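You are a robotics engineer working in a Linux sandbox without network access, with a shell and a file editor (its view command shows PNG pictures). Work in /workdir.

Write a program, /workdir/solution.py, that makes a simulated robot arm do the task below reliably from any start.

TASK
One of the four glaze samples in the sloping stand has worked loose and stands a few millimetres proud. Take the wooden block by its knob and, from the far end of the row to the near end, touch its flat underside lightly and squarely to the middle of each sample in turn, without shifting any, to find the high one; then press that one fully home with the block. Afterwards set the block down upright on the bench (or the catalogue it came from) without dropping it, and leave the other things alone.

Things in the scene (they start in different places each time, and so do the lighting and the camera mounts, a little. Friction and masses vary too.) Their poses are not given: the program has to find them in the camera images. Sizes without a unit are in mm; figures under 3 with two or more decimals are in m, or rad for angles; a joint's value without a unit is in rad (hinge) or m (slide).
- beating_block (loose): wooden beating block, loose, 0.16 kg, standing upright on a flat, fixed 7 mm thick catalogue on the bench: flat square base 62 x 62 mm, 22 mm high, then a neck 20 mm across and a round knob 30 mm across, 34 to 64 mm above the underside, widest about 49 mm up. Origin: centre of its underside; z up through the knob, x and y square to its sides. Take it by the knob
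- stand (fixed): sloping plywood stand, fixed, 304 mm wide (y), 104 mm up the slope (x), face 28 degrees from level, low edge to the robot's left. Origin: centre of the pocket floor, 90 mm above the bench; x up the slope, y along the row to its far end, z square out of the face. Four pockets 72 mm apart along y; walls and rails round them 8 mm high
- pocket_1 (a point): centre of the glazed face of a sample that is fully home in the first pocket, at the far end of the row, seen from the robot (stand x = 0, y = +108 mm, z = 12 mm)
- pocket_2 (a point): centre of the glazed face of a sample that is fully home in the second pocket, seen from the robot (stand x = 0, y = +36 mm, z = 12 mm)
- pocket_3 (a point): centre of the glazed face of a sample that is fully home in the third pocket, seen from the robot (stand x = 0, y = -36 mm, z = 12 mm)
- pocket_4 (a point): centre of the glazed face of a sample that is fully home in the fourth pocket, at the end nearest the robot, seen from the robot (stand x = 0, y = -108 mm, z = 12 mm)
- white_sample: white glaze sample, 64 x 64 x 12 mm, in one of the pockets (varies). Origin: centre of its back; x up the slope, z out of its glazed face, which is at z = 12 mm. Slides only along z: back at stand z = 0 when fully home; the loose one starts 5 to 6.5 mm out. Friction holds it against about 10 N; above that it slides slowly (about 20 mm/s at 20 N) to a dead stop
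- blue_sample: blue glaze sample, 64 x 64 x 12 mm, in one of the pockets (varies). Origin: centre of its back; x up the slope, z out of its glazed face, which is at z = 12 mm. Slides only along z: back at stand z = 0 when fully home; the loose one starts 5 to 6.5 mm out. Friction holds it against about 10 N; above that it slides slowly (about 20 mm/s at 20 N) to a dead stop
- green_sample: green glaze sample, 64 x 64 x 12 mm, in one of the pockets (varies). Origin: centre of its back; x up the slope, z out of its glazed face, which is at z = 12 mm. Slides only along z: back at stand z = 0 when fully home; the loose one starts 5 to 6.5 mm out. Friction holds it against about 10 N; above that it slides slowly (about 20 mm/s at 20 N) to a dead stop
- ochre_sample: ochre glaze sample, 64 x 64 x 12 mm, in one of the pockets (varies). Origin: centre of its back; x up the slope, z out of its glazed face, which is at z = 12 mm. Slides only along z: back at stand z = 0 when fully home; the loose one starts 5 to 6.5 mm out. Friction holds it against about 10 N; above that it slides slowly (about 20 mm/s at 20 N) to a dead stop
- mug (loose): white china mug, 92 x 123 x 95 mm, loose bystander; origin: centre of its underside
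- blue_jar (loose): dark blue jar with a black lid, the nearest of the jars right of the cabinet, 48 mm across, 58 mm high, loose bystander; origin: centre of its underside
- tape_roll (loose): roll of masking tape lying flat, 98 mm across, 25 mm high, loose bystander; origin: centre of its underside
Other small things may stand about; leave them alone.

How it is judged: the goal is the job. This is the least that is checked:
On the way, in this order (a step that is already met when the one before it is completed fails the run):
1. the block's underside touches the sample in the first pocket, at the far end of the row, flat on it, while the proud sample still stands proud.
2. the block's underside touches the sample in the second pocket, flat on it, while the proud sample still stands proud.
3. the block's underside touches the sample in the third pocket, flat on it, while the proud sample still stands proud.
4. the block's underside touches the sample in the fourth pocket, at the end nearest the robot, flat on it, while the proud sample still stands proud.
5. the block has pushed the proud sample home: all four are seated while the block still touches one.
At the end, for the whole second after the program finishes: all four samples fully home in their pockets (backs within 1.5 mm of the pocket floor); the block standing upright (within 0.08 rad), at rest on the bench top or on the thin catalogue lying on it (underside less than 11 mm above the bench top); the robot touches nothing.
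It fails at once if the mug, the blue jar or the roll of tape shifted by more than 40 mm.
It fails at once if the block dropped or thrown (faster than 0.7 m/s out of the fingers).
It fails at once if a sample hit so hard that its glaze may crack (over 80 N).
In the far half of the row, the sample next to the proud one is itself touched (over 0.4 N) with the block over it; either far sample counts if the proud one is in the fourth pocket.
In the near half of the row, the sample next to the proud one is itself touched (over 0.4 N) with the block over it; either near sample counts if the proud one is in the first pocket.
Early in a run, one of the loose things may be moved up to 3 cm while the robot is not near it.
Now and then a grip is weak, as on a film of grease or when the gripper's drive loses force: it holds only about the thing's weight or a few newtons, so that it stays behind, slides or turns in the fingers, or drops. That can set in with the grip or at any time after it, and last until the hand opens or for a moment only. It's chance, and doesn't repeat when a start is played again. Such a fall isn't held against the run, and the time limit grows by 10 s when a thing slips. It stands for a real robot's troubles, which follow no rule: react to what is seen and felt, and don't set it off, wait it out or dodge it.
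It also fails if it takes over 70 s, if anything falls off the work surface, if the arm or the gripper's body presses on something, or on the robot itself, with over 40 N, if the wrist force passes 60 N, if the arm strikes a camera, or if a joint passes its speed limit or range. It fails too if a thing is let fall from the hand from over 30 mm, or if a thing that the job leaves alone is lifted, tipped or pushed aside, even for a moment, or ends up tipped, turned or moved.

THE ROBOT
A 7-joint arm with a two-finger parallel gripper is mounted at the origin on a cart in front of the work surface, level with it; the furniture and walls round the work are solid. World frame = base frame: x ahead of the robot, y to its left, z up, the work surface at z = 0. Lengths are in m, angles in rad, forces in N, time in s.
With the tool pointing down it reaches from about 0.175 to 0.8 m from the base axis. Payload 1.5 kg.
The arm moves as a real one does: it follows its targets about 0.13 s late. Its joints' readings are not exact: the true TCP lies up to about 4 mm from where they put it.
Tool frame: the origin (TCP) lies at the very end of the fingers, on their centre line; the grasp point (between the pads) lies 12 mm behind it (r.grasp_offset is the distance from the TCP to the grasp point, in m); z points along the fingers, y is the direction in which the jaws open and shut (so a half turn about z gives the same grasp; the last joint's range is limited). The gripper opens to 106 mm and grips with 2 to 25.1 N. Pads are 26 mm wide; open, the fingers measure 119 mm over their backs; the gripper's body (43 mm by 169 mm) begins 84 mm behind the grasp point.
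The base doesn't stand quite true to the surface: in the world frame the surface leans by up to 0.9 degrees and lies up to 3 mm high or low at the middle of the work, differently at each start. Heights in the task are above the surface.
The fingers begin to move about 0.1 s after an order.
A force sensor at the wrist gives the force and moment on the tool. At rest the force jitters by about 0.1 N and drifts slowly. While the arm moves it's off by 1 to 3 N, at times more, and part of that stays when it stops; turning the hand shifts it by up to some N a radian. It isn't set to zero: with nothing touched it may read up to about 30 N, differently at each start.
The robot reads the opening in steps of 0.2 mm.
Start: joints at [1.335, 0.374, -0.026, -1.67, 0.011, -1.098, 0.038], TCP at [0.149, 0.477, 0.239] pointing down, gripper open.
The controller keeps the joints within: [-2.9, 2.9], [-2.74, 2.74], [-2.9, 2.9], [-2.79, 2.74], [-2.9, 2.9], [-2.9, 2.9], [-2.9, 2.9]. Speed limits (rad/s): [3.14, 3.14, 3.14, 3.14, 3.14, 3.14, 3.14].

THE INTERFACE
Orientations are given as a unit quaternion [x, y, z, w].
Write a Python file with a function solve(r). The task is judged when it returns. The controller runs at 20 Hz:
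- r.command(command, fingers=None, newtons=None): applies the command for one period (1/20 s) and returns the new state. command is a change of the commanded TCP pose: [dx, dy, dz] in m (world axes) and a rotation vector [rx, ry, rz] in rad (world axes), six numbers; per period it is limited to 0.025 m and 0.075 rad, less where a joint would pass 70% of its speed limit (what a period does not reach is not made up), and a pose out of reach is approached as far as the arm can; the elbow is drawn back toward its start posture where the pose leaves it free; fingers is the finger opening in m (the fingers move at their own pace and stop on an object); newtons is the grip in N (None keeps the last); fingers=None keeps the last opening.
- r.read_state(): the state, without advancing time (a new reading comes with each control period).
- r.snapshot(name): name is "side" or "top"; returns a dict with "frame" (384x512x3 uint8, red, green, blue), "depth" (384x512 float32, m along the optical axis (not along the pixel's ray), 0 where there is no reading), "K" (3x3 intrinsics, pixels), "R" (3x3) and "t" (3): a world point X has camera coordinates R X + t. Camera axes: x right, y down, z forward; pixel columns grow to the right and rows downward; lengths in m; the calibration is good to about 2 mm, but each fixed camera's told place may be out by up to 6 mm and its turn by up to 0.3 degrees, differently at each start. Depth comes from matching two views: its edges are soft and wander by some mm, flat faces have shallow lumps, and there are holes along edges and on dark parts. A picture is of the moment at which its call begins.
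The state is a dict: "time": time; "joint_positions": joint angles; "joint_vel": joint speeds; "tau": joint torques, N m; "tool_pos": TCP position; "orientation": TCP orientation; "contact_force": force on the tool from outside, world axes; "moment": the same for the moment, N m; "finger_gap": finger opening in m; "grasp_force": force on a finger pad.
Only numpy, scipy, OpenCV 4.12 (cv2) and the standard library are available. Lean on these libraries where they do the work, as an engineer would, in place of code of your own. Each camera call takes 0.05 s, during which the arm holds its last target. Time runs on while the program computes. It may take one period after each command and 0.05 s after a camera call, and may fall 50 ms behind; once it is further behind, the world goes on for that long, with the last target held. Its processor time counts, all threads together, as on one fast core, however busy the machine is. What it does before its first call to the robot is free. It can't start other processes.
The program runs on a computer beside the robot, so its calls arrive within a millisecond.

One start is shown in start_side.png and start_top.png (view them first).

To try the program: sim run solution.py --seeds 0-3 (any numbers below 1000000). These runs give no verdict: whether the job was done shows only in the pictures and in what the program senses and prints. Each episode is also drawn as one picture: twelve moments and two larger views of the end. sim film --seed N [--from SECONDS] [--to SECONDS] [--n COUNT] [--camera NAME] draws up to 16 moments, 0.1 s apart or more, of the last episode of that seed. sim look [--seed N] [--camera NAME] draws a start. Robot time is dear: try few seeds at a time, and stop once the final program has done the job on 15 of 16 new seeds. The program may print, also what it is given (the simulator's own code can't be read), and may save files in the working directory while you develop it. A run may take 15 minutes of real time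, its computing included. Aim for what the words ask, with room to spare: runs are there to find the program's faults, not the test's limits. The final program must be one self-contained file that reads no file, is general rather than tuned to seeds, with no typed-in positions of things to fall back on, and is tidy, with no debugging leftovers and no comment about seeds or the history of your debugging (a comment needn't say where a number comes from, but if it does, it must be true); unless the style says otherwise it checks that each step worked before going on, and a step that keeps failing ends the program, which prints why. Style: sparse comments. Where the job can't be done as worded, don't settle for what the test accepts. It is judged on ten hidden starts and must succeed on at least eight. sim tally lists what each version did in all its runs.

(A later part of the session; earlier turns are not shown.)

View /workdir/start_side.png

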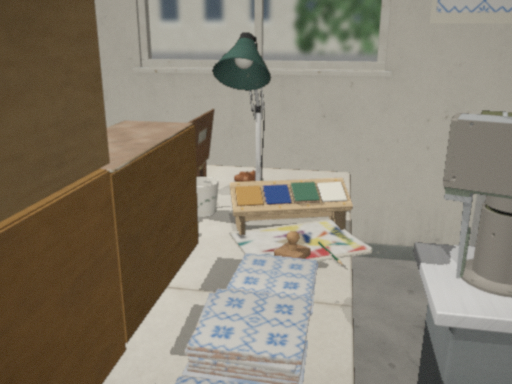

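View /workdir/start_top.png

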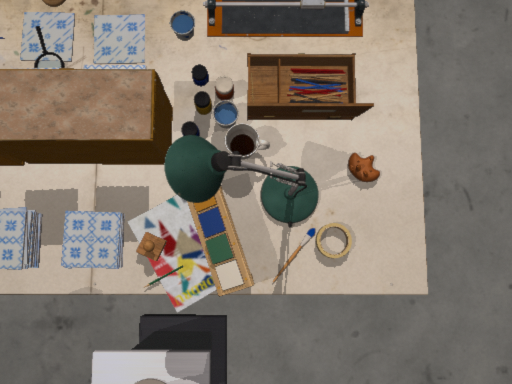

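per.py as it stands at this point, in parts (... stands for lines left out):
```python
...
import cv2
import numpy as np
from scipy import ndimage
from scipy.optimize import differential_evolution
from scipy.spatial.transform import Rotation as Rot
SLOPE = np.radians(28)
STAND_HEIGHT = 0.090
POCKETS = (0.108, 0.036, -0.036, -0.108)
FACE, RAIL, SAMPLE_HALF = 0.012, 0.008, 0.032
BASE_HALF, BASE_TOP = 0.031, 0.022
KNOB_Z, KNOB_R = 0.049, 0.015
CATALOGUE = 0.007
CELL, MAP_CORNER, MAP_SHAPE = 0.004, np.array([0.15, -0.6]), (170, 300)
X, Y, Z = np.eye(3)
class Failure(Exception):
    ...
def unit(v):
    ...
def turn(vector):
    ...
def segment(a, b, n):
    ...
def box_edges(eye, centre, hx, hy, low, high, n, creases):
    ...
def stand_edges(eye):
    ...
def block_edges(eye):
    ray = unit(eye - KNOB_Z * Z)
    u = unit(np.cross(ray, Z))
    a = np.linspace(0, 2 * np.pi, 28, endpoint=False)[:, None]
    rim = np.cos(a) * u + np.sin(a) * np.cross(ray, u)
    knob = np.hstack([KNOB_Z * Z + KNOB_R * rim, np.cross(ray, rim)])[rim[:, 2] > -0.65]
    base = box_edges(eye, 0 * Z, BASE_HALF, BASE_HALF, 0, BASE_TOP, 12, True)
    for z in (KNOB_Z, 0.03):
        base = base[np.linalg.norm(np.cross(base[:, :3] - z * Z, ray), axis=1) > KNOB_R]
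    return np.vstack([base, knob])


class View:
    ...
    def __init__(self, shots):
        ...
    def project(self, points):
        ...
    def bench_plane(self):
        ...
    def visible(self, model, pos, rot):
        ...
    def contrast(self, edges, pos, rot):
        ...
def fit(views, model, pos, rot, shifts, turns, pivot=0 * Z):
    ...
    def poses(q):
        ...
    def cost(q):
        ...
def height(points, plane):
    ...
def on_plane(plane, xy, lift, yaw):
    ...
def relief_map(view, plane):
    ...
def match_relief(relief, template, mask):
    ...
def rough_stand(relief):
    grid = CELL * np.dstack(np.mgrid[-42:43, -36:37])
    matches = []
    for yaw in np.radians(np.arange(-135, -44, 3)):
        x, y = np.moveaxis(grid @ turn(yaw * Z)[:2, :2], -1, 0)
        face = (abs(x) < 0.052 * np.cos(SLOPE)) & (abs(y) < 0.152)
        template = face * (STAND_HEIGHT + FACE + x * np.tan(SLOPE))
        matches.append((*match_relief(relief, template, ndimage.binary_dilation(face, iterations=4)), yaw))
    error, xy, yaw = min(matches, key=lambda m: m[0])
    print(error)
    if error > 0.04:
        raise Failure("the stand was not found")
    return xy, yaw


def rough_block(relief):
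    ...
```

```bash
cd /workdir; sed -i '/print(error)/d; s/error > 0.04:/error > 0.05:/; s/0, BASE_TOP, 12, True)/0, BASE_TOP, 12, ray[2] < 0.9)/' per.py; cat > ex.py <<'E'

import pickle,time
def solve(r):
    L=[];S={}
    s=r.read_state(); C=[s['tool_pos'].copy(),Rot.from_quat(s['orientation']).as_matrix()]
    tag=['']
    def step(p,R,**k):
        s=r.command(np.r_[p-C[0],Rot.from_matrix(R@C[1].T).as_rotvec()],**k);C[:]=p,R;L.append(dict(s,cp=p,cR=R,tag=tag[0]));return s
    def wait(n,**k):
        for i in range(n): s=step(*C,**k)
        return s
    def move(p,R,T):
        p0,R0=C;w=Rot.from_matrix(R@R0.T).as_rotvec()
        for t in np.linspace(0,1,int(T*20)+1)[1:]:
            a=t*t*(3-2*t);step(p0+a*(p-p0),turn(a*w)@R0)
    def snap(k): S[k]={n:[r.snapshot(n) for i in range(2)] for n in('top','side')};S[k]['s']=r.read_state()
    def probe(d,v,F,mx):
        wait(8);f0=np.mean([l['contact_force'] for l in L[-3:]],0)
        for i in range(int(mx/v*20)):
            s=step(C[0]+d*v/20,C[1])
            if -(s['contact_force']-f0)@d>F:break
        wait(10)
    snap('0');V={n:View(S['0'][n]) for n in('top','side')};PL={n:V[n].bench_plane() for n in V};M={n:relief_map(V[n],PL[n]) for n in V}
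    p0,y=rough_stand(np.maximum(*M.values()));R=on_plane(PL['top'],p0,0,y)[1]@turn(-SLOPE*Y);e,b0=rough_block(M['top'])
    p,R,_=fit([(V['top'],0)],stand_edges,on_plane(PL['top'],p0,.09,0)[0],R,[.025*X,.025*Y],[.12*Z])
    p2,_,_=fit([(V['side'],0)],stand_edges,on_plane(PL['side'],p0,.09,0)[0],R,[.025*X,.025*Y],[])
    b,B,_=fit([(V['top'],0)],block_edges,*on_plane(PL['top'],b0,.007,0),[.015*X,.02*Y],[.8*Z])
    d=(p2-p)/2;S['fit']=p,p2,R,b,B;p=p+d;b=b+d
    G=B@np.diag([1,-1,-1.]);T=np.c_[R[:,1],R[:,0],-R[:,2]];n=R[:,2]
    tag[0]='go';move(b+.1*Z,G,2.5);wait(10,fingers=.048);snap('above')
    move(b+.0375*Z,G,1);wait(8);tag[0]='close1';wait(14,fingers=0,newtons=4);snap('g1');wait(8,fingers=.036)
    tag[0]='base';probe(-Z,.008,3,.025);snap('base')
    tag[0]='close2';wait(14,fingers=0,newtons=25);snap('g2')
    tag[0]='lift';move(b+.12*Z,G,1);wait(8);snap('lift')
    tag[0]='carry';move(p+R@[0,-.036,.09],T,1.5);wait(8);snap('hi')
    for i in(2,1):
        tag[0]='to%d'%i;move(p+R@[0,POCKETS[i],.012+.022+.022],T,1);wait(6);snap('h%d'%i)
        tag[0]='pr%d'%i;probe(-n,.008,3,.03);snap('t%d'%i);tag[0]='up';move(C[0]+.02*n,T,.6)
    tag[0]='to0';move(p+R@[0,POCKETS[0],.056],T,1);wait(6);snap('h0')
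    pickle.dump((L,S),open('d/ex.pkl','wb'))
E
cat per.py ex.py > e1.py; sim run e1.py --seeds 1; python3 - <<'E'
import pickle,numpy as np,cv2
from per import *
np.set_printoptions(precision=2,suppress=True,linewidth=200)
L,S=pickle.load(open('d/ex.pkl','rb'))
for i,l in enumerate(L):
    if i%(2 if l['tag'][:2] in('pr','ba','cl') else 5)==0: print(l['tag'],'%.2f'%l['time'],l['tool_pos']*1e3,(l['tool_pos']-l['cp'])*1e3,np.degrees((Rot.from_quat(l['orientation'])*Rot.from_matrix(l['cR'].T)).as_rotvec()),l['contact_force']-L[0]['contact_force'],(l['moment']-L[0]['moment']),'%.1f %.1f'%(l['finger_gap']*1e3,l['grasp_force']))
ks=['above','base','g2','lift','hi','h2','t1','h0']
A=[cv2.resize(S[k]['side'][0]['frame'][130:280,210:360,::-1],None,fx=3,fy=3,interpolation=cv2.INTER_CUBIC) for k in ks]+[cv2.resize(S[k]['top'][0]['frame'][160:310,110:260,::-1],None,fx=3,fy=3,interpolation=cv2.INTER_CUBIC) for k in ks]
cv2.imwrite('a.png',np.vstack([np.hstack(A[i:i+4]) for i in range(0,16,4)]))
E
```

View /workdir/a.png

```text
seed 1: ran (31.69 s, 0.39 s of it while the program computed)
  peaks (forces smoothed over 0.04 s; joint_speed as a share of its limit): {'wrist_N': 13.77, 'joint_speed': 0.24}
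seed 1 drawn, picture: /workdir/pics/film_7_1.png
1 run
go 0.50 [146.89 473.95 232.57] [-0.46  0.5   0.07] [-0.01  0.01  0.1 ] [0. 0. 0.] [0. 0. 0.] 106.0 0.0
go 0.75 [153.55 468.87 233.82] [-6.81 13.03  6.2 ] [ 0.43 -0.23  2.02] [-0.19  0.62 -1.88] [ 0.01  0.02 -0.  ] 106.0 0.0
go 1.00 [176.37 440.03 227.9 ] [-12.39  22.64  10.94] [ 0.64 -0.4   3.65] [-0.84 -1.03  1.13] [ 0.02  0.02 -0.02] 106.0 0.0
go 1.25 [211.49 393.15 215.41] [-17.    29.56  13.35] [ 0.61 -0.53  4.91] [-1.35 -0.73  0.1 ] [ 0.02  0.04 -0.04] 106.0 0.0
go 1.50 [255.53 333.88 199.26] [-19.99  33.95  14.84] [ 0.53 -0.66  5.7 ] [-2.34 -1.17 -0.93] [ 0.04  0.06 -0.05] 106.0 0.0
go 1.75 [304.71 267.82 181.68] [-21.07  35.94  16.12] [ 0.48 -0.82  5.97] [-3.98 -0.55 -1.2 ] [ 0.05  0.08 -0.08] 106.0 0.0
go 2.00 [353.91 199.37 162.24] [-21.32  34.44  15.23] [ 0.22 -0.79  5.76] [-4.32 -0.81 -1.25] [ 0.06  0.08 -0.09] 106.0 0.0
go 2.25 [400.55 135.2  144.08] [-19.28  30.64  13.8 ] [ 0.   -0.74  5.06] [-2.93 -0.   -1.29] [ 0.09  0.07 -0.07] 106.0 0.0
go 2.50 [440.66  79.48 128.87] [-14.85  23.24  11.98] [-0.21 -0.73  3.83] [-4.9   0.32 -0.18] [ 0.09  0.07 -0.08] 106.0 0.0
go 2.75 [469.91  39.56 117.5 ] [-8.33 14.09  9.14] [-0.32 -0.73  2.18] [-6.11 -0.51  1.09] [ 0.11  0.06 -0.07] 106.0 0.0
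go 3.00 [484.45  21.34 112.15] [0.08 4.17 6.08] [-0.27 -0.74  0.2 ] [-7.04 -0.18 -0.4 ] [ 0.12  0.06 -0.06] 106.0 0.0
go 3.25 [487.4   21.1  112.08] [3.03 3.93 6.02] [-0.25 -0.83  0.03] [-5.76  0.76 -0.64] [ 0.15  0.05 -0.06] 70.9 0.0
go 3.70 [486.6   20.45 111.98] [2.23 3.29 6.37] [-0.26 -0.78 -0.03] [-6.52  0.48 -0.57] [ 0.14  0.08 -0.06] 48.0 0.0
go 3.95 [487.25  20.51 107.03] [ 2.88  3.34 14.46] [-0.24 -0.94 -0.02] [-7.22  0.06 -1.  ] [ 0.14  0.06 -0.06] 48.0 0.0
go 4.20 [486.65  20.41  86.81] [ 2.28  3.25 16.67] [-0.26 -0.78 -0.03] [-6.75 -0.33 -0.17] [ 0.14  0.07 -0.08] 48.0 0.0
go 4.45 [486.48  20.37  64.27] [ 2.11  3.2  14.2 ] [-0.27 -0.74 -0.03] [-6.77 -0.01  0.11] [ 0.14  0.07 -0.07] 48.0 0.0
go 4.70 [486.36  20.36  50.63] [1.99 3.19 7.07] [-0.27 -0.72 -0.04] [-6.5  -0.13 -0.79] [ 0.14  0.08 -0.07] 48.0 0.0
go 4.95 [486.18  20.36  48.83] [1.81 3.19 5.26] [-0.27 -0.69 -0.03] [-6.64  0.01 -0.13] [ 0.14  0.08 -0.06] 48.0 0.0
close1 5.10 [486.47  20.37  49.21] [2.1  3.21 5.64] [-0.27 -0.75 -0.03] [-6.56  0.55 -0.33] [ 0.14  0.07 -0.06] 48.0 0.0
close1 5.20 [486.43  20.19  49.33] [2.05 3.02 5.77] [-0.28 -0.75 -0.02] [-6.62  0.07 -0.03] [ 0.09  0.07 -0.07] 43.1 0.1
close1 5.30 [486.46  20.34  49.32] [2.09 3.17 5.76] [-0.26 -0.76 -0.03] [-6.6   0.13 -0.43] [ 0.13  0.07 -0.05] 29.0 4.0
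close1 5.40 [486.48  20.55  49.32] [2.1  3.39 5.75] [-0.25 -0.76 -0.03] [-6.57  0.27 -0.48] [ 0.16  0.06 -0.06] 29.0 4.0
close1 5.50 [486.48  20.54  49.33] [2.11 3.38 5.77] [-0.25 -0.76 -0.03] [-6.45  0.28 -0.72] [ 0.16  0.06 -0.06] 29.0 4.0
close1 5.60 [486.46  20.53  49.33] [2.09 3.36 5.76] [-0.25 -0.76 -0.03] [-6.68  0.53 -0.89] [ 0.15  0.06 -0.06] 29.0 4.0
close1 5.70 [486.41  20.47  49.34] [2.04 3.31 5.77] [-0.25 -0.75 -0.03] [-6.57  0.4  -1.08] [ 0.17  0.06 -0.06] 29.0 4.0
close1 6.00 [486.43  20.39  49.39] [2.06 3.22 5.83] [-0.26 -0.76 -0.04] [-7.17  0.14 -0.99] [ 0.14  0.08 -0.06] 29.0 4.0
close1 6.10 [486.68  20.34  49.56] [2.31 3.17 6.  ] [-0.27 -0.79 -0.03] [-6.9   0.59  0.16] [ 0.14  0.07 -0.07] 32.7 0.0
close1 6.20 [486.84  20.35  49.68] [2.47 3.18 6.12] [-0.27 -0.81 -0.03] [-7.05  0.73 -0.03] [ 0.15  0.08 -0.06] 35.6 0.0
close1 6.30 [486.67  20.38  49.58] [2.3  3.21 6.01] [-0.26 -0.79 -0.03] [-6.92  0.41 -0.35] [ 0.14  0.07 -0.08] 35.9 0.0
base 6.40 [486.63  20.37  49.53] [2.26 3.2  5.97] [-0.26 -0.78 -0.03] [-7.1   0.44 -0.1 ] [ 0.14  0.07 -0.08] 36.1 0.0
base 6.50 [486.59  20.39  49.49] [2.22 3.22 5.92] [-0.26 -0.78 -0.03] [-7.    0.42 -0.21] [ 0.15  0.07 -0.07] 36.1 0.0
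base 6.60 [486.56  20.39  49.46] [2.19 3.22 5.9 ] [-0.26 -0.77 -0.03] [-6.81  0.64 -0.34] [ 0.15  0.07 -0.07] 36.1 0.0
base 6.70 [486.55  20.39  49.45] [2.17 3.22 5.88] [-0.26 -0.77 -0.04] [-6.97  0.43 -0.26] [ 0.15  0.06 -0.06] 36.1 0.0
base 6.80 [486.54  20.4   49.45] [2.17 3.23 6.28] [-0.26 -0.77 -0.03] [-6.99  0.59 -0.49] [ 0.15  0.07 -0.06] 36.1 0.0
base 6.90 [486.64  20.4   49.16] [2.27 3.24 6.8 ] [-0.26 -0.79 -0.03] [-6.85  0.49 -0.43] [ 0.14  0.07 -0.06] 36.1 0.0
base 7.00 [486.7   20.43  48.75] [2.33 3.27 7.18] [-0.25 -0.81 -0.03] [-6.56  0.51 -0.15] [ 0.15  0.07 -0.06] 36.1 0.0
base 7.10 [486.89  20.46  48.29] [2.52 3.29 7.52] [-0.25 -0.85 -0.03] [-6.67  0.26 -0.15] [ 0.14  0.07 -0.06] 36.1 0.0
base 7.20 [486.81  20.45  47.33] [2.44 3.29 7.36] [-0.25 -0.84 -0.03] [-6.95  0.19 -0.38] [ 0.14  0.08 -0.07] 36.1 0.0
base 7.30 [486.68  20.45  46.28] [2.31 3.28 7.12] [-0.25 -0.81 -0.03] [-6.85 -0.16 -0.58] [ 0.14  0.07 -0.07] 36.1 0.0
base 7.40 [486.62  20.43  45.33] [2.25 3.27 6.97] [-0.25 -0.79 -0.03] [-6.54 -0.08 -0.06] [ 0.14  0.07 -0.07] 36.1 0.0
base 7.50 [486.59  20.42  44.46] [2.22 3.26 6.89] [-0.26 -0.78 -0.03] [-6.9   0.33  0.25] [ 0.13  0.07 -0.08] 36.1 0.0
base 7.60 [486.56  20.41  43.61] [2.19 3.24 6.84] [-0.26 -0.78 -0.03] [-6.66  0.42 -0.16] [ 0.14  0.07 -0.07] 36.1 0.0
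base 7.70 [486.56  20.42  42.79] [2.19 3.25 6.83] [-0.26 -0.77 -0.03] [-6.39  0.02 -0.03] [ 0.14  0.06 -0.06] 36.1 0.0
base 7.80 [486.55  20.42  41.98] [2.18 3.26 6.81] [-0.26 -0.77 -0.03] [-6.64  0.17  0.64] [ 0.14  0.07 -0.06] 36.1 0.0
base 7.90 [486.56  20.44  41.18] [2.18 3.27 6.81] [-0.26 -0.77 -0.03] [-6.47  0.17 -0.04] [ 0.13  0.07 -0.07] 36.1 0.0
base 8.00 [486.55  20.43  40.37] [2.18 3.26 6.81] [-0.26 -0.77 -0.03] [-6.35  0.26  0.37] [ 0.14  0.06 -0.07] 36.1 0.0
base 8.10 [486.54  20.41  39.57] [2.17 3.24 6.8 ] [-0.26 -0.77 -0.03] [-6.6   0.2   0.33] [ 0.13  0.07 -0.06] 36.1 0.0
base 8.20 [486.55  20.41  38.78] [2.18 3.24 6.81] [-0.26 -0.77 -0.03] [-6.21  0.74 -0.18] [ 0.15  0.07 -0.07] 36.1 0.0
base 8.30 [486.55  20.43  37.97] [2.18 3.26 6.81] [-0.26 -0.77 -0.03] [-6.77  0.39  0.33] [ 0.13  0.06 -0.07] 36.1 0.0
base 8.40 [486.54  20.42  37.17] [2.17 3.25 6.8 ] [-0.26 -0.77 -0.03] [-6.32  0.23  0.16] [ 0.14  0.07 -0.07] 36.1 0.0
base 8.50 [486.54  20.41  36.37] [2.17 3.24 6.8 ] [-0.26 -0.77 -0.03] [-6.32  0.33  0.01] [ 0.13  0.07 -0.07] 36.1 0.0
base 8.60 [486.55  20.42  35.57] [2.18 3.26 6.81] [-0.26 -0.77 -0.03] [-6.89  0.74 -0.28] [ 0.14  0.07 -0.07] 36.1 0.0
base 8.70 [486.55  20.41  34.77] [2.18 3.25 6.81] [-0.26 -0.77 -0.03] [-6.8   0.28 -0.23] [ 0.14  0.08 -0.07] 36.1 0.0
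base 8.80 [486.53  20.42  33.96] [2.16 3.25 6.79] [-0.26 -0.77 -0.03] [-6.72  0.38 -0.33] [ 0.14  0.07 -0.07] 36.1 0.0
base 8.90 [486.54  20.41  33.16] [2.17 3.24 6.8 ] [-0.26 -0.77 -0.03] [-6.84  0.28  0.04] [ 0.14  0.07 -0.07] 36.1 0.0
base 9.00 [486.54  20.41  32.37] [2.17 3.25 6.8 ] [-0.26 -0.77 -0.03] [-6.7   0.23 -0.2 ] [ 0.14  0.07 -0.08] 36.1 0.0
base 9.10 [486.54  20.42  31.56] [2.17 3.25 6.79] [-0.26 -0.77 -0.03] [-6.65  0.08 -0.27] [ 0.14  0.07 -0.08] 36.1 0.0
base 9.20 [486.55  20.42  30.77] [2.18 3.25 6.81] [-0.26 -0.77 -0.03] [-6.34  0.28  0.13] [ 0.13  0.07 -0.07] 36.1 0.0
base 9.30 [486.54  20.42  29.97] [2.17 3.25 6.8 ] [-0.26 -0.77 -0.03] [-6.4   0.67 -0.02] [ 0.14  0.08 -0.06] 36.1 0.0
base 9.40 [486.54  20.41  29.17] [2.17 3.24 6.8 ] [-0.26 -0.77 -0.03] [-6.72  0.46 -0.48] [ 0.14  0.06 -0.06] 36.1 0.0
base 9.50 [486.57  20.41  28.67] [2.19 3.24 7.11] [-0.26 -0.76 -0.05] [-6.95  0.68  2.55] [ 0.17  0.22 -0.08] 36.1 1.4
base 9.60 [486.57  20.38  28.56] [2.2  3.21 7.39] [-0.27 -0.76 -0.08] [-7.94  1.37  8.2 ] [ 0.18  0.49 -0.11] 36.1 4.1
base 9.70 [486.58  20.39  28.52] [2.21 3.23 7.36] [-0.27 -0.75 -0.09] [-8.54  1.52 10.14] [ 0.18  0.6  -0.12] 36.1 5.1
base 9.80 [486.58  20.39  28.51] [2.21 3.22 7.34] [-0.27 -0.75 -0.09] [-8.86  1.54 11.15] [ 0.19  0.64 -0.12] 35.9 5.5
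base 9.90 [486.59  20.38  28.51] [2.22 3.21 7.35] [-0.28 -0.74 -0.09] [-8.87  1.56 11.78] [ 0.19  0.67 -0.12] 35.9 5.9
base 10.00 [486.58  20.38  28.48] [2.21 3.21 7.32] [-0.28 -0.73 -0.09] [-8.95  1.78 12.28] [ 0.2   0.7  -0.13] 35.9 6.2
close2 10.30 [486.59  20.38  28.48] [2.22 3.21 7.31] [-0.28 -0.72 -0.09] [-9.15  1.84 13.46] [ 0.21  0.73 -0.12] 35.9 6.7
close2 10.40 [486.77  18.94  28.47] [2.4  1.78 7.3 ] [-0.39 -0.77  0.02] [-8.23  0.53 15.25] [ 0.22  0.45 -0.01] 31.2 11.5
close2 10.50 [488.24  19.34  28.49] [3.87 2.17 7.32] [-0.35 -0.99 -0.01] [-6.62  0.99  9.25] [ 0.01  0.17 -0.05] 27.1 28.8
close2 10.60 [488.23  19.36  28.47] [3.86 2.19 7.3 ] [-0.36 -0.96 -0.  ] [-7.18  0.72 11.82] [-0.05  0.34 -0.07] 27.1 29.2
close2 10.70 [488.24  19.36  28.47] [3.87 2.2  7.3 ] [-0.36 -0.96 -0.  ] [-7.4   0.87 11.9 ] [-0.04  0.35 -0.06] 27.1 29.3
close2 10.80 [488.23  19.35  28.46] [3.86 2.18 7.3 ] [-0.36 -0.95 -0.01] [-7.7   0.83 12.02] [-0.02  0.36 -0.07] 27.1 29.3
close2 10.90 [488.23  19.35  28.45] [3.86 2.18 7.29] [-0.36 -0.94 -0.01] [-7.65  0.84 12.47] [-0.02  0.4  -0.06] 27.1 29.4
lift 11.30 [488.2   19.34  28.53] [3.83 2.17 0.99] [-0.35 -0.97  0.  ] [-5.73 -0.12  2.84] [-0.12  0.01 -0.06] 27.1 27.9
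lift 11.55 [484.45  20.27  46.65] [  0.08   3.1  -11.44] [-0.23 -0.51 -0.06] [-6.95 -0.21 -1.06] [ 0.14  0.09 -0.05] 27.1 27.2
lift 11.80 [485.66  20.43  84.33] [  1.28   3.26 -12.18] [-0.22 -0.71 -0.05] [-6.26  0.86 -1.64] [ 0.15  0.08 -0.07] 27.1 27.2
lift 12.05 [485.85  20.35 118.77] [ 1.48  3.18 -4.35] [-0.23 -0.79 -0.06] [-5.81  0.07 -1.37] [ 0.14  0.09 -0.07] 27.1 27.2
lift 12.30 [486.15  20.12 131.38] [1.78 2.95 5.31] [-0.27 -0.77 -0.07] [-6.49  0.54 -1.05] [ 0.14  0.07 -0.07] 27.1 27.2
lift 12.55 [486.15  20.72 131.56] [1.77 3.55 5.5 ] [-0.27 -0.72  0.  ] [-6.54  0.43 -1.03] [ 0.14  0.07 -0.07] 27.1 27.2
carry 13.00 [486.91  16.09 133.55] [ 5.46 12.25  4.33] [ 1.13 -0.81 -1.44] [-6.16 -0.4  -0.66] [ 0.2   0.04 -0.07] 27.1 27.2
carry 13.25 [480.59  -9.42 139.25] [ 6.45 20.05  2.14] [ 2.49 -0.71 -2.93] [-4.64  2.   -0.77] [ 0.23  0.07 -0.06] 27.1 27.2
carry 13.50 [472.03 -48.76 148.73] [ 7.39 24.02  1.37] [ 3.22 -0.73 -3.56] [-6.74  0.72 -0.99] [ 0.3   0.09 -0.07] 27.1 27.2
carry 13.75 [462.41 -92.94 159.4 ] [ 7.28 23.15  1.79] [ 3.2  -0.76 -3.35] [-3.99 -0.08 -0.16] [ 0.39  0.13 -0.07] 27.1 27.2
carry 14.00 [ 453.81 -131.86  168.78] [ 5.99 17.54  3.29] [ 2.42 -0.78 -2.32] [-5.29  0.03 -0.35] [ 0.44  0.16 -0.07] 27.1 27.2
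carry 14.25 [ 448.6  -155.42  175.1 ] [3.7  7.31 6.46] [ 0.89 -0.92 -0.48] [-5.25 -0.07  1.34] [ 0.46  0.18 -0.08] 27.1 27.2
carry 14.50 [ 447.73 -159.04  174.93] [2.83 3.69 6.29] [ 0.2  -0.79  0.38] [-5.42  1.42 -0.84] [ 0.5   0.18 -0.05] 27.1 27.3
to2 14.95 [ 446.56 -159.48  174.2 ] [1.53 3.67 6.4 ] [ 0.17 -0.67  0.36] [-5.04  0.96 -0.16] [ 0.51  0.19 -0.06] 27.1 27.3
to2 15.20 [ 448.11 -161.05  170.18] [ 1.85  5.91 10.02] [ 0.17 -0.73  0.43] [-5.08  0.56 -0.82] [ 0.51  0.2  -0.06] 27.1 27.3
to2 15.45 [ 450.32 -166.22  160.41] [ 2.31  6.24 11.29] [ 0.15 -0.77  0.42] [-5.33  0.56  0.12] [ 0.51  0.19 -0.07] 27.1 27.3
to2 15.70 [ 451.23 -171.71  149.74] [1.82 5.12 9.39] [ 0.15 -0.7   0.37] [-5.43  0.19 -0.73] [ 0.5   0.18 -0.08] 27.1 27.3
to2 15.95 [ 451.38 -174.79  144.47] [1.69 2.96 5.95] [ 0.16 -0.67  0.29] [-5.11  0.55 -0.12] [ 0.49  0.18 -0.07] 27.1 27.3
pr2 16.40 [ 451.54 -174.52  144.28] [1.85 3.22 5.76] [ 0.17 -0.69  0.34] [-5.06  0.64 -0.14] [ 0.5   0.18 -0.07] 27.1 27.3
pr2 16.50 [ 451.66 -174.52  144.35] [1.96 3.23 5.83] [ 0.17 -0.7   0.34] [-5.24  0.68 -0.1 ] [ 0.5   0.19 -0.06] 27.1 27.3
pr2 16.60 [ 451.74 -174.48  144.35] [2.05 3.26 5.83] [ 0.17 -0.71  0.34] [-5.24  0.84 -0.15] [ 0.5   0.17 -0.07] 27.1 27.3
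pr2 16.70 [ 451.79 -174.47  144.35] [2.1  3.27 5.83] [ 0.17 -0.71  0.35] [-5.54  0.86 -0.01] [ 0.5   0.18 -0.08] 27.1 27.3
pr2 16.80 [ 451.82 -174.47  144.36] [2.07 3.45 6.19] [ 0.16 -0.71  0.35] [-5.39  0.79 -0.09] [ 0.51  0.18 -0.07] 27.1 27.3
pr2 16.90 [ 451.98 -174.59  144.1 ] [2.12 3.68 6.65] [ 0.17 -0.73  0.36] [-4.95  0.83 -0.08] [ 0.5   0.18 -0.06] 27.1 27.3
pr2 17.00 [ 452.01 -174.93  143.4 ] [2.03 3.7  6.65] [ 0.16 -0.71  0.35] [-5.32  0.88  0.27] [ 0.5   0.18 -0.06] 27.1 27.3
pr2 17.10 [ 452.1  -175.3   142.68] [2.02 3.68 6.65] [ 0.16 -0.71  0.35] [-5.23  1.06 -0.06] [ 0.5   0.18 -0.07] 27.1 27.3
pr2 17.20 [ 452.23 -175.65  141.98] [2.03 3.69 6.65] [ 0.16 -0.71  0.35] [-5.09  1.16 -0.27] [ 0.5   0.18 -0.06] 27.1 27.3
pr2 17.30 [ 452.36 -176.01  141.28] [2.04 3.68 6.66] [ 0.16 -0.71  0.35] [-5.26  1.   -0.11] [ 0.5   0.18 -0.07] 27.1 27.3
pr2 17.40 [ 452.48 -176.36  140.59] [2.05 3.68 6.68] [ 0.16 -0.71  0.35] [-4.96  0.67 -0.23] [ 0.5   0.19 -0.07] 27.1 27.3
pr2 17.50 [ 452.58 -176.7   139.87] [2.04 3.69 6.67] [ 0.16 -0.71  0.35] [-4.79  0.98 -0.31] [ 0.49  0.18 -0.07] 27.1 27.3
pr2 17.60 [ 452.7  -177.04  139.16] [2.05 3.7  6.67] [ 0.16 -0.71  0.35] [-4.95  0.93  0.12] [ 0.5   0.17 -0.06] 27.1 27.3
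pr2 17.70 [ 452.82 -177.41  138.46] [2.05 3.69 6.68] [ 0.16 -0.71  0.35] [-4.86  1.41 -0.48] [ 0.51  0.19 -0.07] 27.1 27.3
pr2 17.80 [ 452.93 -177.76  137.76] [2.05 3.69 6.68] [ 0.16 -0.71  0.35] [-5.28  1.31 -0.07] [ 0.5   0.17 -0.05] 27.1 27.3
pr2 17.90 [ 453.05 -178.12  137.05] [2.06 3.69 6.69] [ 0.16 -0.71  0.35] [-4.76  1.37 -0.09] [ 0.5   0.18 -0.07] 27.1 27.3
pr2 18.00 [ 453.15 -178.46  136.33] [2.05 3.7  6.68] [ 0.16 -0.71  0.35] [-5.16  1.15  0.17] [ 0.5   0.19 -0.07] 27.1 27.3
pr2 18.10 [ 453.28 -178.81  135.63] [2.07 3.7  6.68] [ 0.16 -0.71  0.35] [-4.72  1.   -0.02] [ 0.5   0.19 -0.06] 27.1 27.3
pr2 18.20 [ 453.39 -179.18  134.91] [2.06 3.69 6.67] [ 0.16 -0.71  0.35] [-4.75  0.74  0.31] [ 0.51  0.17 -0.07] 27.1 27.3
pr2 18.30 [ 453.5  -179.53  134.21] [2.05 3.69 6.68] [ 0.16 -0.71  0.35] [-4.75  0.84 -0.01] [ 0.5   0.18 -0.07] 27.1 27.3
pr2 18.40 [ 453.61 -179.88  133.5 ] [2.05 3.69 6.68] [ 0.16 -0.71  0.35] [-4.66  0.58 -0.02] [ 0.5   0.18 -0.07] 27.1 27.3
pr2 18.50 [ 453.72 -180.22  132.79] [2.05 3.7  6.67] [ 0.17 -0.71  0.35] [-5.45  0.79  0.32] [ 0.5   0.18 -0.07] 27.1 27.3
pr2 18.60 [ 453.84 -180.57  132.08] [2.06 3.71 6.67] [ 0.16 -0.71  0.35] [-5.33  0.87 -0.12] [ 0.51  0.18 -0.07] 27.1 27.3
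pr2 18.70 [ 453.95 -180.93  131.38] [2.06 3.71 6.68] [ 0.16 -0.71  0.35] [-4.76  0.77  0.07] [ 0.5   0.18 -0.07] 27.1 27.3
pr2 18.80 [ 454.07 -181.28  130.66] [2.06 3.71 6.67] [ 0.16 -0.71  0.35] [-4.77  0.66 -0.29] [ 0.5   0.19 -0.07] 27.1 27.3
pr2 18.90 [ 454.18 -181.65  129.96] [2.06 3.69 6.68] [ 0.16 -0.71  0.35] [-4.84  0.39  0.3 ] [ 0.5   0.18 -0.07] 27.1 27.3
pr2 19.00 [ 454.27 -181.99  129.23] [2.03 3.7  6.66] [ 0.16 -0.71  0.35] [-4.92  0.6  -0.19] [ 0.5   0.18 -0.07] 27.1 27.3
pr2 19.10 [ 454.4  -182.34  128.54] [2.05 3.7  6.68] [ 0.16 -0.71  0.35] [-4.88  0.76 -0.26] [ 0.5   0.18 -0.07] 27.1 27.3
pr2 19.20 [ 454.51 -182.71  127.83] [2.05 3.69 6.68] [ 0.16 -0.71  0.35] [-5.14  0.51  0.13] [ 0.49  0.18 -0.08] 27.1 27.3
pr2 19.30 [ 454.63 -183.06  127.12] [2.05 3.7  6.68] [ 0.16 -0.71  0.35] [-4.87  0.58 -0.34] [ 0.5   0.19 -0.07] 27.1 27.3
pr2 19.40 [ 454.74 -183.41  126.41] [2.06 3.7  6.68] [ 0.16 -0.71  0.35] [-4.37  0.46 -0.3 ] [ 0.5   0.19 -0.07] 27.1 27.3
pr2 19.50 [ 454.84 -183.77  125.7 ] [2.04 3.69 6.68] [ 0.16 -0.71  0.35] [-4.99  0.73  0.16] [ 0.5   0.18 -0.06] 27.1 27.3
pr2 19.60 [ 454.97 -184.12  125.  ] [2.06 3.69 6.68] [ 0.16 -0.71  0.35] [-5.    0.57  0.17] [ 0.49  0.19 -0.07] 27.1 27.3
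pr2 19.70 [ 455.08 -184.48  124.29] [2.05 3.68 6.69] [ 0.16 -0.71  0.35] [-5.44  0.35  0.2 ] [ 0.5   0.18 -0.07] 27.1 27.3
pr2 19.80 [ 455.19 -184.83  123.58] [2.05 3.69 6.68] [ 0.16 -0.71  0.35] [-4.79  0.25 -0.05] [ 0.5   0.18 -0.08] 27.1 27.3
pr2 19.90 [ 455.3  -185.18  122.87] [2.05 3.69 6.68] [ 0.16 -0.71  0.35] [-5.2   0.71 -0.43] [ 0.5   0.18 -0.07] 27.1 27.3
pr2 20.00 [ 455.41 -185.53  122.16] [2.05 3.7  6.68] [ 0.16 -0.71  0.35] [-5.12  0.86 -0.2 ] [ 0.5   0.18 -0.08] 27.1 27.3
pr2 20.10 [ 455.51 -185.9   121.45] [2.04 3.68 6.68] [ 0.16 -0.71  0.35] [-5.3   0.9  -0.67] [ 0.5   0.19 -0.07] 27.1 27.3
pr2 20.20 [ 455.62 -186.24  120.74] [2.03 3.69 6.67] [ 0.16 -0.71  0.35] [-5.16  1.21  0.29] [ 0.5   0.19 -0.07] 27.1 27.3
pr2 20.30 [ 455.75 -186.6   120.04] [2.04 3.69 6.68] [ 0.16 -0.71  0.35] [-5.26  0.79 -0.65] [ 0.5   0.18 -0.06] 27.1 27.3
pr2 20.40 [ 455.86 -186.95  119.33] [2.05 3.69 6.68] [ 0.16 -0.71  0.35] [-5.23  0.71 -0.52] [ 0.5   0.18 -0.06] 27.1 27.3
pr2 20.50 [ 455.98 -187.3   118.62] [2.05 3.69 6.69] [ 0.16 -0.71  0.35] [-4.86  0.88 -0.36] [ 0.49  0.19 -0.07] 27.1 27.3
pr2 20.60 [ 456.03 -187.64  117.96] [2.1  3.35 6.03] [ 0.16 -0.7   0.35] [-5.26  0.83  0.18] [ 0.51  0.18 -0.07] 27.1 27.3
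pr2 20.70 [ 456.12 -187.67  117.94] [2.19 3.32 6.  ] [ 0.16 -0.71  0.36] [-5.3   1.32  1.67] [ 0.54  0.2  -0.07] 27.1 27.4
pr2 20.80 [ 456.12 -187.68  117.93] [2.19 3.32 5.99] [ 0.16 -0.72  0.35] [-5.43  1.1   1.49] [ 0.53  0.21 -0.07] 27.1 27.4
pr2 20.90 [ 456.12 -187.68  117.92] [2.19 3.31 5.99] [ 0.16 -0.72  0.36] [-5.45  0.96  1.74] [ 0.53  0.22 -0.08] 27.1 27.4
pr2 21.00 [ 456.12 -187.67  117.9 ] [2.19 3.33 5.97] [ 0.16 -0.72  0.36] [-5.72  1.33  2.11] [ 0.54  0.22 -0.08] 27.1 27.5
up 21.35 [ 456.13 -187.6   117.97] [2.64 2.01 3.27] [ 0.16 -0.73  0.35] [-5.    0.43  0.13] [ 0.49  0.16 -0.07] 27.1 27.3
up 21.60 [ 454.69 -183.77  125.7 ] [2.85 0.68 0.63] [ 0.15 -0.69  0.34] [-5.74  0.12 -0.37] [ 0.5   0.18 -0.08] 27.1 27.3
to1 21.85 [ 453.66 -179.24  134.71] [2.07 2.72 4.99] [ 0.18 -0.77  0.37] [-4.84  0.86  0.47] [ 0.5   0.18 -0.06] 27.1 27.3
to1 22.10 [ 459.28 -177.25  137.25] [-6.24 -1.08  5.85] [ 0.13 -0.77  0.25] [-5.12  1.1   0.18] [ 0.48  0.2  -0.07] 27.1 27.3
to1 22.35 [ 480.5  -167.14  138.81] [-8.94 -0.92  4.51] [ 0.17 -0.73  0.43] [-5.65  0.18  0.53] [ 0.51  0.18 -0.06] 27.1 27.3
to1 22.60 [ 504.09 -157.49  141.44] [-6.77 -0.19  4.55] [ 0.17 -0.71  0.4 ] [-4.8   1.65  0.42] [ 0.5   0.17 -0.06] 27.1 27.3
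to1 22.85 [ 518.51 -151.56  143.14] [0.71 2.85 5.4 ] [ 0.19 -0.73  0.35] [-4.35  1.   -0.16] [ 0.5   0.16 -0.05] 27.1 27.3
to1 23.10 [ 519.42 -151.37  143.09] [1.61 3.05 5.36] [ 0.16 -0.65  0.29] [-5.39  1.28 -0.08] [ 0.5   0.18 -0.07] 27.1 27.3
pr1 23.40 [ 519.83 -151.21  143.36] [2.03 3.2  5.63] [ 0.16 -0.68  0.33] [-5.1   0.82  0.01] [ 0.49  0.19 -0.07] 27.1 27.3
pr1 23.50 [ 520.13 -151.14  143.57] [2.32 3.28 5.84] [ 0.16 -0.72  0.35] [-5.29  1.06  0.  ] [ 0.5   0.17 -0.06] 27.1 27.3
pr1 23.60 [ 520.34 -151.13  143.73] [2.53 3.28 6.  ] [ 0.16 -0.75  0.36] [-5.01  1.05  0.13] [ 0.5   0.18 -0.07] 27.1 27.3
pr1 23.70 [ 520.53 -151.12  143.87] [2.72 3.29 6.13] [ 0.16 -0.77  0.36] [-4.96  1.24 -0.26] [ 0.5   0.19 -0.06] 27.1 27.3
pr1 23.80 [ 520.78 -151.11  143.94] [2.86 3.66 6.91] [ 0.16 -0.79  0.37] [-4.92  0.96 -0.  ] [ 0.5   0.18 -0.06] 27.1 27.3
pr1 23.90 [ 520.48 -151.42  143.5 ] [2.45 3.7  7.19] [ 0.16 -0.75  0.34] [-5.06  0.82 -0.01] [ 0.5   0.19 -0.07] 27.1 27.3
pr1 24.00 [ 520.52 -151.82  143.1 ] [2.38 3.66 7.49] [ 0.18 -0.8   0.34] [-4.86  1.62 -0.15] [ 0.5   0.19 -0.06] 27.1 27.3
pr1 24.10 [ 520.61 -152.13  142.3 ] [2.35 3.7  7.41] [ 0.18 -0.79  0.34] [-5.49  0.53 -0.14] [ 0.5   0.19 -0.07] 27.1 27.3
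pr1 24.20 [ 520.53 -152.49  141.26] [2.16 3.69 7.07] [ 0.18 -0.75  0.34] [-5.19  0.92  0.43] [ 0.5   0.18 -0.07] 27.1 27.3
pr1 24.30 [ 520.61 -152.85  140.4 ] [2.13 3.68 6.92] [ 0.17 -0.74  0.35] [-4.78  0.73  0.34] [ 0.49  0.18 -0.07] 27.1 27.3
pr1 24.40 [ 520.67 -153.22  139.57] [2.07 3.66 6.8 ] [ 0.17 -0.73  0.35] [-4.99  1.04 -0.32] [ 0.5   0.19 -0.06] 27.1 27.3
pr1 24.50 [ 520.76 -153.57  138.81] [2.05 3.67 6.75] [ 0.16 -0.72  0.35] [-4.67  1.08 -0.31] [ 0.5   0.18 -0.06] 27.1 27.3
pr1 24.60 [ 520.88 -153.91  138.07] [2.06 3.68 6.72] [ 0.16 -0.72  0.35] [-5.09  0.95 -0.27] [ 0.5   0.19 -0.06] 27.1 27.3
pr1 24.70 [ 520.99 -154.26  137.35] [2.06 3.69 6.71] [ 0.16 -0.72  0.35] [-4.91  1.44 -0.02] [ 0.5   0.18 -0.06] 27.1 27.3
pr1 24.80 [ 521.09 -154.64  136.64] [2.04 3.66 6.71] [ 0.16 -0.72  0.35] [-4.97  1.18 -0.26] [ 0.5   0.18 -0.06] 27.1 27.3
pr1 24.90 [ 521.22 -154.98  135.94] [2.06 3.67 6.71] [ 0.16 -0.72  0.35] [-4.82  0.95 -0.34] [ 0.5   0.17 -0.07] 27.1 27.3
pr1 25.00 [ 521.31 -155.34  135.22] [2.04 3.67 6.71] [ 0.16 -0.72  0.35] [-4.55  0.67 -0.11] [ 0.5   0.19 -0.07] 27.1 27.3
pr1 25.10 [ 521.42 -155.7   134.5 ] [2.03 3.66 6.69] [ 0.16 -0.72  0.35] [-4.48  0.9   0.03] [ 0.5   0.18 -0.06] 27.1 27.3
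pr1 25.20 [ 521.54 -156.04  133.79] [2.04 3.68 6.69] [ 0.16 -0.72  0.35] [-4.7   0.98  0.21] [ 0.5   0.18 -0.06] 27.1 27.3
pr1 25.30 [ 521.66 -156.39  133.08] [2.05 3.68 6.69] [ 0.16 -0.71  0.35] [-4.76  1.19  0.25] [ 0.49  0.18 -0.05] 27.1 27.3
pr1 25.40 [ 521.78 -156.74  132.38] [2.05 3.68 6.69] [ 0.16 -0.72  0.35] [-5.    0.98  0.17] [ 0.5   0.17 -0.07] 27.1 27.3
pr1 25.50 [ 521.88 -157.09  131.66] [2.04 3.68 6.69] [ 0.16 -0.72  0.35] [-5.    0.81 -0.38] [ 0.49  0.18 -0.06] 27.1 27.3
pr1 25.60 [ 522.01 -157.46  130.96] [2.06 3.67 6.7 ] [ 0.16 -0.72  0.35] [-4.87  1.07  0.04] [ 0.5   0.18 -0.06] 27.1 27.3
pr1 25.70 [ 522.11 -157.8   130.25] [2.05 3.68 6.69] [ 0.16 -0.72  0.35] [-4.37  0.89 -0.27] [ 0.5   0.18 -0.06] 27.1 27.3
pr1 25.80 [ 522.22 -158.17  129.54] [2.04 3.66 6.7 ] [ 0.16 -0.71  0.35] [-4.9   1.06 -0.08] [ 0.5   0.18 -0.07] 27.1 27.3
pr1 25.90 [ 522.34 -158.5   128.84] [2.05 3.68 6.7 ] [ 0.16 -0.72  0.35] [-4.88  1.33 -0.09] [ 0.5   0.19 -0.06] 27.1 27.3
pr1 26.00 [ 522.45 -158.88  128.13] [2.04 3.66 6.7 ] [ 0.16 -0.72  0.35] [-4.82  0.97  0.12] [ 0.5   0.18 -0.07] 27.1 27.3
pr1 26.10 [ 522.55 -159.22  127.41] [2.04 3.67 6.69] [ 0.16 -0.71  0.35] [-4.61  0.69 -0.19] [ 0.51  0.18 -0.08] 27.1 27.3
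pr1 26.20 [ 522.66 -159.57  126.7 ] [2.04 3.67 6.69] [ 0.16 -0.72  0.35] [-4.95  1.17 -0.33] [ 0.5   0.19 -0.07] 27.1 27.3
pr1 26.30 [ 522.79 -159.92  126.  ] [2.05 3.68 6.7 ] [ 0.16 -0.72  0.35] [-4.82  0.7  -0.18] [ 0.5   0.19 -0.07] 27.1 27.3
pr1 26.40 [ 522.9  -160.29  125.29] [2.04 3.66 6.69] [ 0.16 -0.72  0.35] [-4.85  0.85 -0.39] [ 0.5   0.18 -0.07] 27.1 27.3
pr1 26.50 [ 523.01 -160.63  124.57] [2.04 3.68 6.69] [ 0.16 -0.71  0.35] [-4.98  0.89 -0.65] [ 0.49  0.19 -0.07] 27.1 27.3
pr1 26.60 [ 523.12 -160.99  123.87] [2.05 3.67 6.69] [ 0.16 -0.71  0.35] [-4.97  0.98 -0.29] [ 0.5   0.18 -0.06] 27.1 27.3
pr1 26.70 [ 523.25 -161.34  123.17] [2.06 3.68 6.7 ] [ 0.16 -0.72  0.35] [-5.19  0.79  0.  ] [ 0.5   0.17 -0.07] 27.1 27.3
pr1 26.80 [ 523.35 -161.69  122.45] [2.05 3.68 6.69] [ 0.16 -0.72  0.35] [-5.31  0.39  0.33] [ 0.49  0.18 -0.07] 27.1 27.3
pr1 26.90 [ 523.46 -162.04  121.73] [2.04 3.68 6.68] [ 0.16 -0.71  0.35] [-5.05  1.08  0.53] [ 0.5   0.18 -0.06] 27.1 27.3
pr1 27.00 [ 523.58 -162.41  121.04] [2.05 3.66 6.7 ] [ 0.16 -0.72  0.35] [-4.83  0.76  0.01] [ 0.51  0.19 -0.06] 27.1 27.3
pr1 27.10 [ 523.7  -162.77  120.34] [2.05 3.66 6.71] [ 0.16 -0.72  0.35] [-5.03  0.6  -0.13] [ 0.5   0.18 -0.07] 27.1 27.3
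pr1 27.20 [ 523.82 -163.13  119.65] [2.07 3.65 6.72] [ 0.16 -0.72  0.35] [-4.88  0.59 -0.06] [ 0.51  0.19 -0.07] 27.1 27.3
pr1 27.30 [ 523.95 -163.49  118.93] [2.08 3.65 6.72] [ 0.15 -0.72  0.35] [-5.    0.8  -0.31] [ 0.5   0.19 -0.07] 27.1 27.3
pr1 27.40 [ 524.09 -163.84  118.24] [2.11 3.65 6.73] [ 0.15 -0.71  0.37] [-4.87  1.17 -0.25] [ 0.51  0.19 -0.07] 27.1 27.3
pr1 27.50 [ 524.19 -164.2   117.55] [2.16 3.46 6.4 ] [ 0.14 -0.7   0.39] [-5.96  1.64  1.78] [ 0.53  0.2  -0.07] 27.1 27.3
pr1 27.60 [ 524.39 -164.19  117.49] [2.36 3.48 6.34] [ 0.14 -0.72  0.39] [-6.26  2.21  3.16] [ 0.51  0.24 -0.1 ] 27.1 27.6
pr1 27.70 [ 524.39 -164.18  117.46] [2.36 3.49 6.31] [ 0.15 -0.73  0.39] [-6.51  2.2   3.65] [ 0.46  0.25 -0.1 ] 27.1 27.7
pr1 27.80 [ 524.41 -164.17  117.42] [2.37 3.5  6.27] [ 0.16 -0.73  0.39] [-6.97  2.47  4.35] [ 0.45  0.25 -0.12] 27.1 27.8
pr1 27.90 [ 524.45 -164.13  117.38] [2.42 3.53 6.23] [ 0.17 -0.74  0.38] [-7.07  2.77  5.34] [ 0.42  0.26 -0.12] 27.1 27.9
up 28.25 [ 524.44 -164.17  117.34] [2.61 2.84 4.88] [ 0.17 -0.74  0.38] [-7.57  3.55  6.66] [ 0.46  0.27 -0.12] 27.1 28.2
up 28.50 [ 522.36 -161.97  121.48] [ 2.09  0.18 -0.73] [ 0.18 -0.58  0.27] [-3.36  0.78  0.48] [ 0.48  0.13 -0.05] 27.1 27.4
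up 28.75 [ 521.37 -156.51  132.4 ] [2.16 2.32 3.53] [ 0.2  -0.71  0.35] [-5.07  0.74  0.35] [ 0.51  0.18 -0.06] 27.1 27.4
to0 29.00 [ 524.37 -154.66  135.99] [-5.27 -0.17  5.86] [ 0.15 -0.74  0.23] [-4.78  1.06  0.73] [ 0.47  0.22 -0.09] 27.1 27.4
to0 29.25 [ 543.68 -146.24  137.66] [-8.89 -1.28  4.75] [ 0.13 -0.72  0.41] [-5.96  1.17 -0.81] [ 0.51  0.19 -0.07] 27.1 27.4
to0 29.50 [ 567.71 -136.23  140.12] [-7.78 -0.81  4.43] [ 0.16 -0.71  0.38] [-5.24  1.32 -0.87] [ 0.5   0.17 -0.06] 27.1 27.4
to0 29.75 [ 584.96 -128.84  142.  ] [-0.96  2.24  5.05] [ 0.22 -0.73  0.32] [-4.85  0.8   0.08] [ 0.51  0.16 -0.06] 27.1 27.4
to0 30.00 [ 587.51 -128.13  142.31] [1.59 2.95 5.37] [ 0.16 -0.65  0.29] [-4.83  0.87 -0.44] [ 0.5   0.19 -0.07] 27.1 27.4
```

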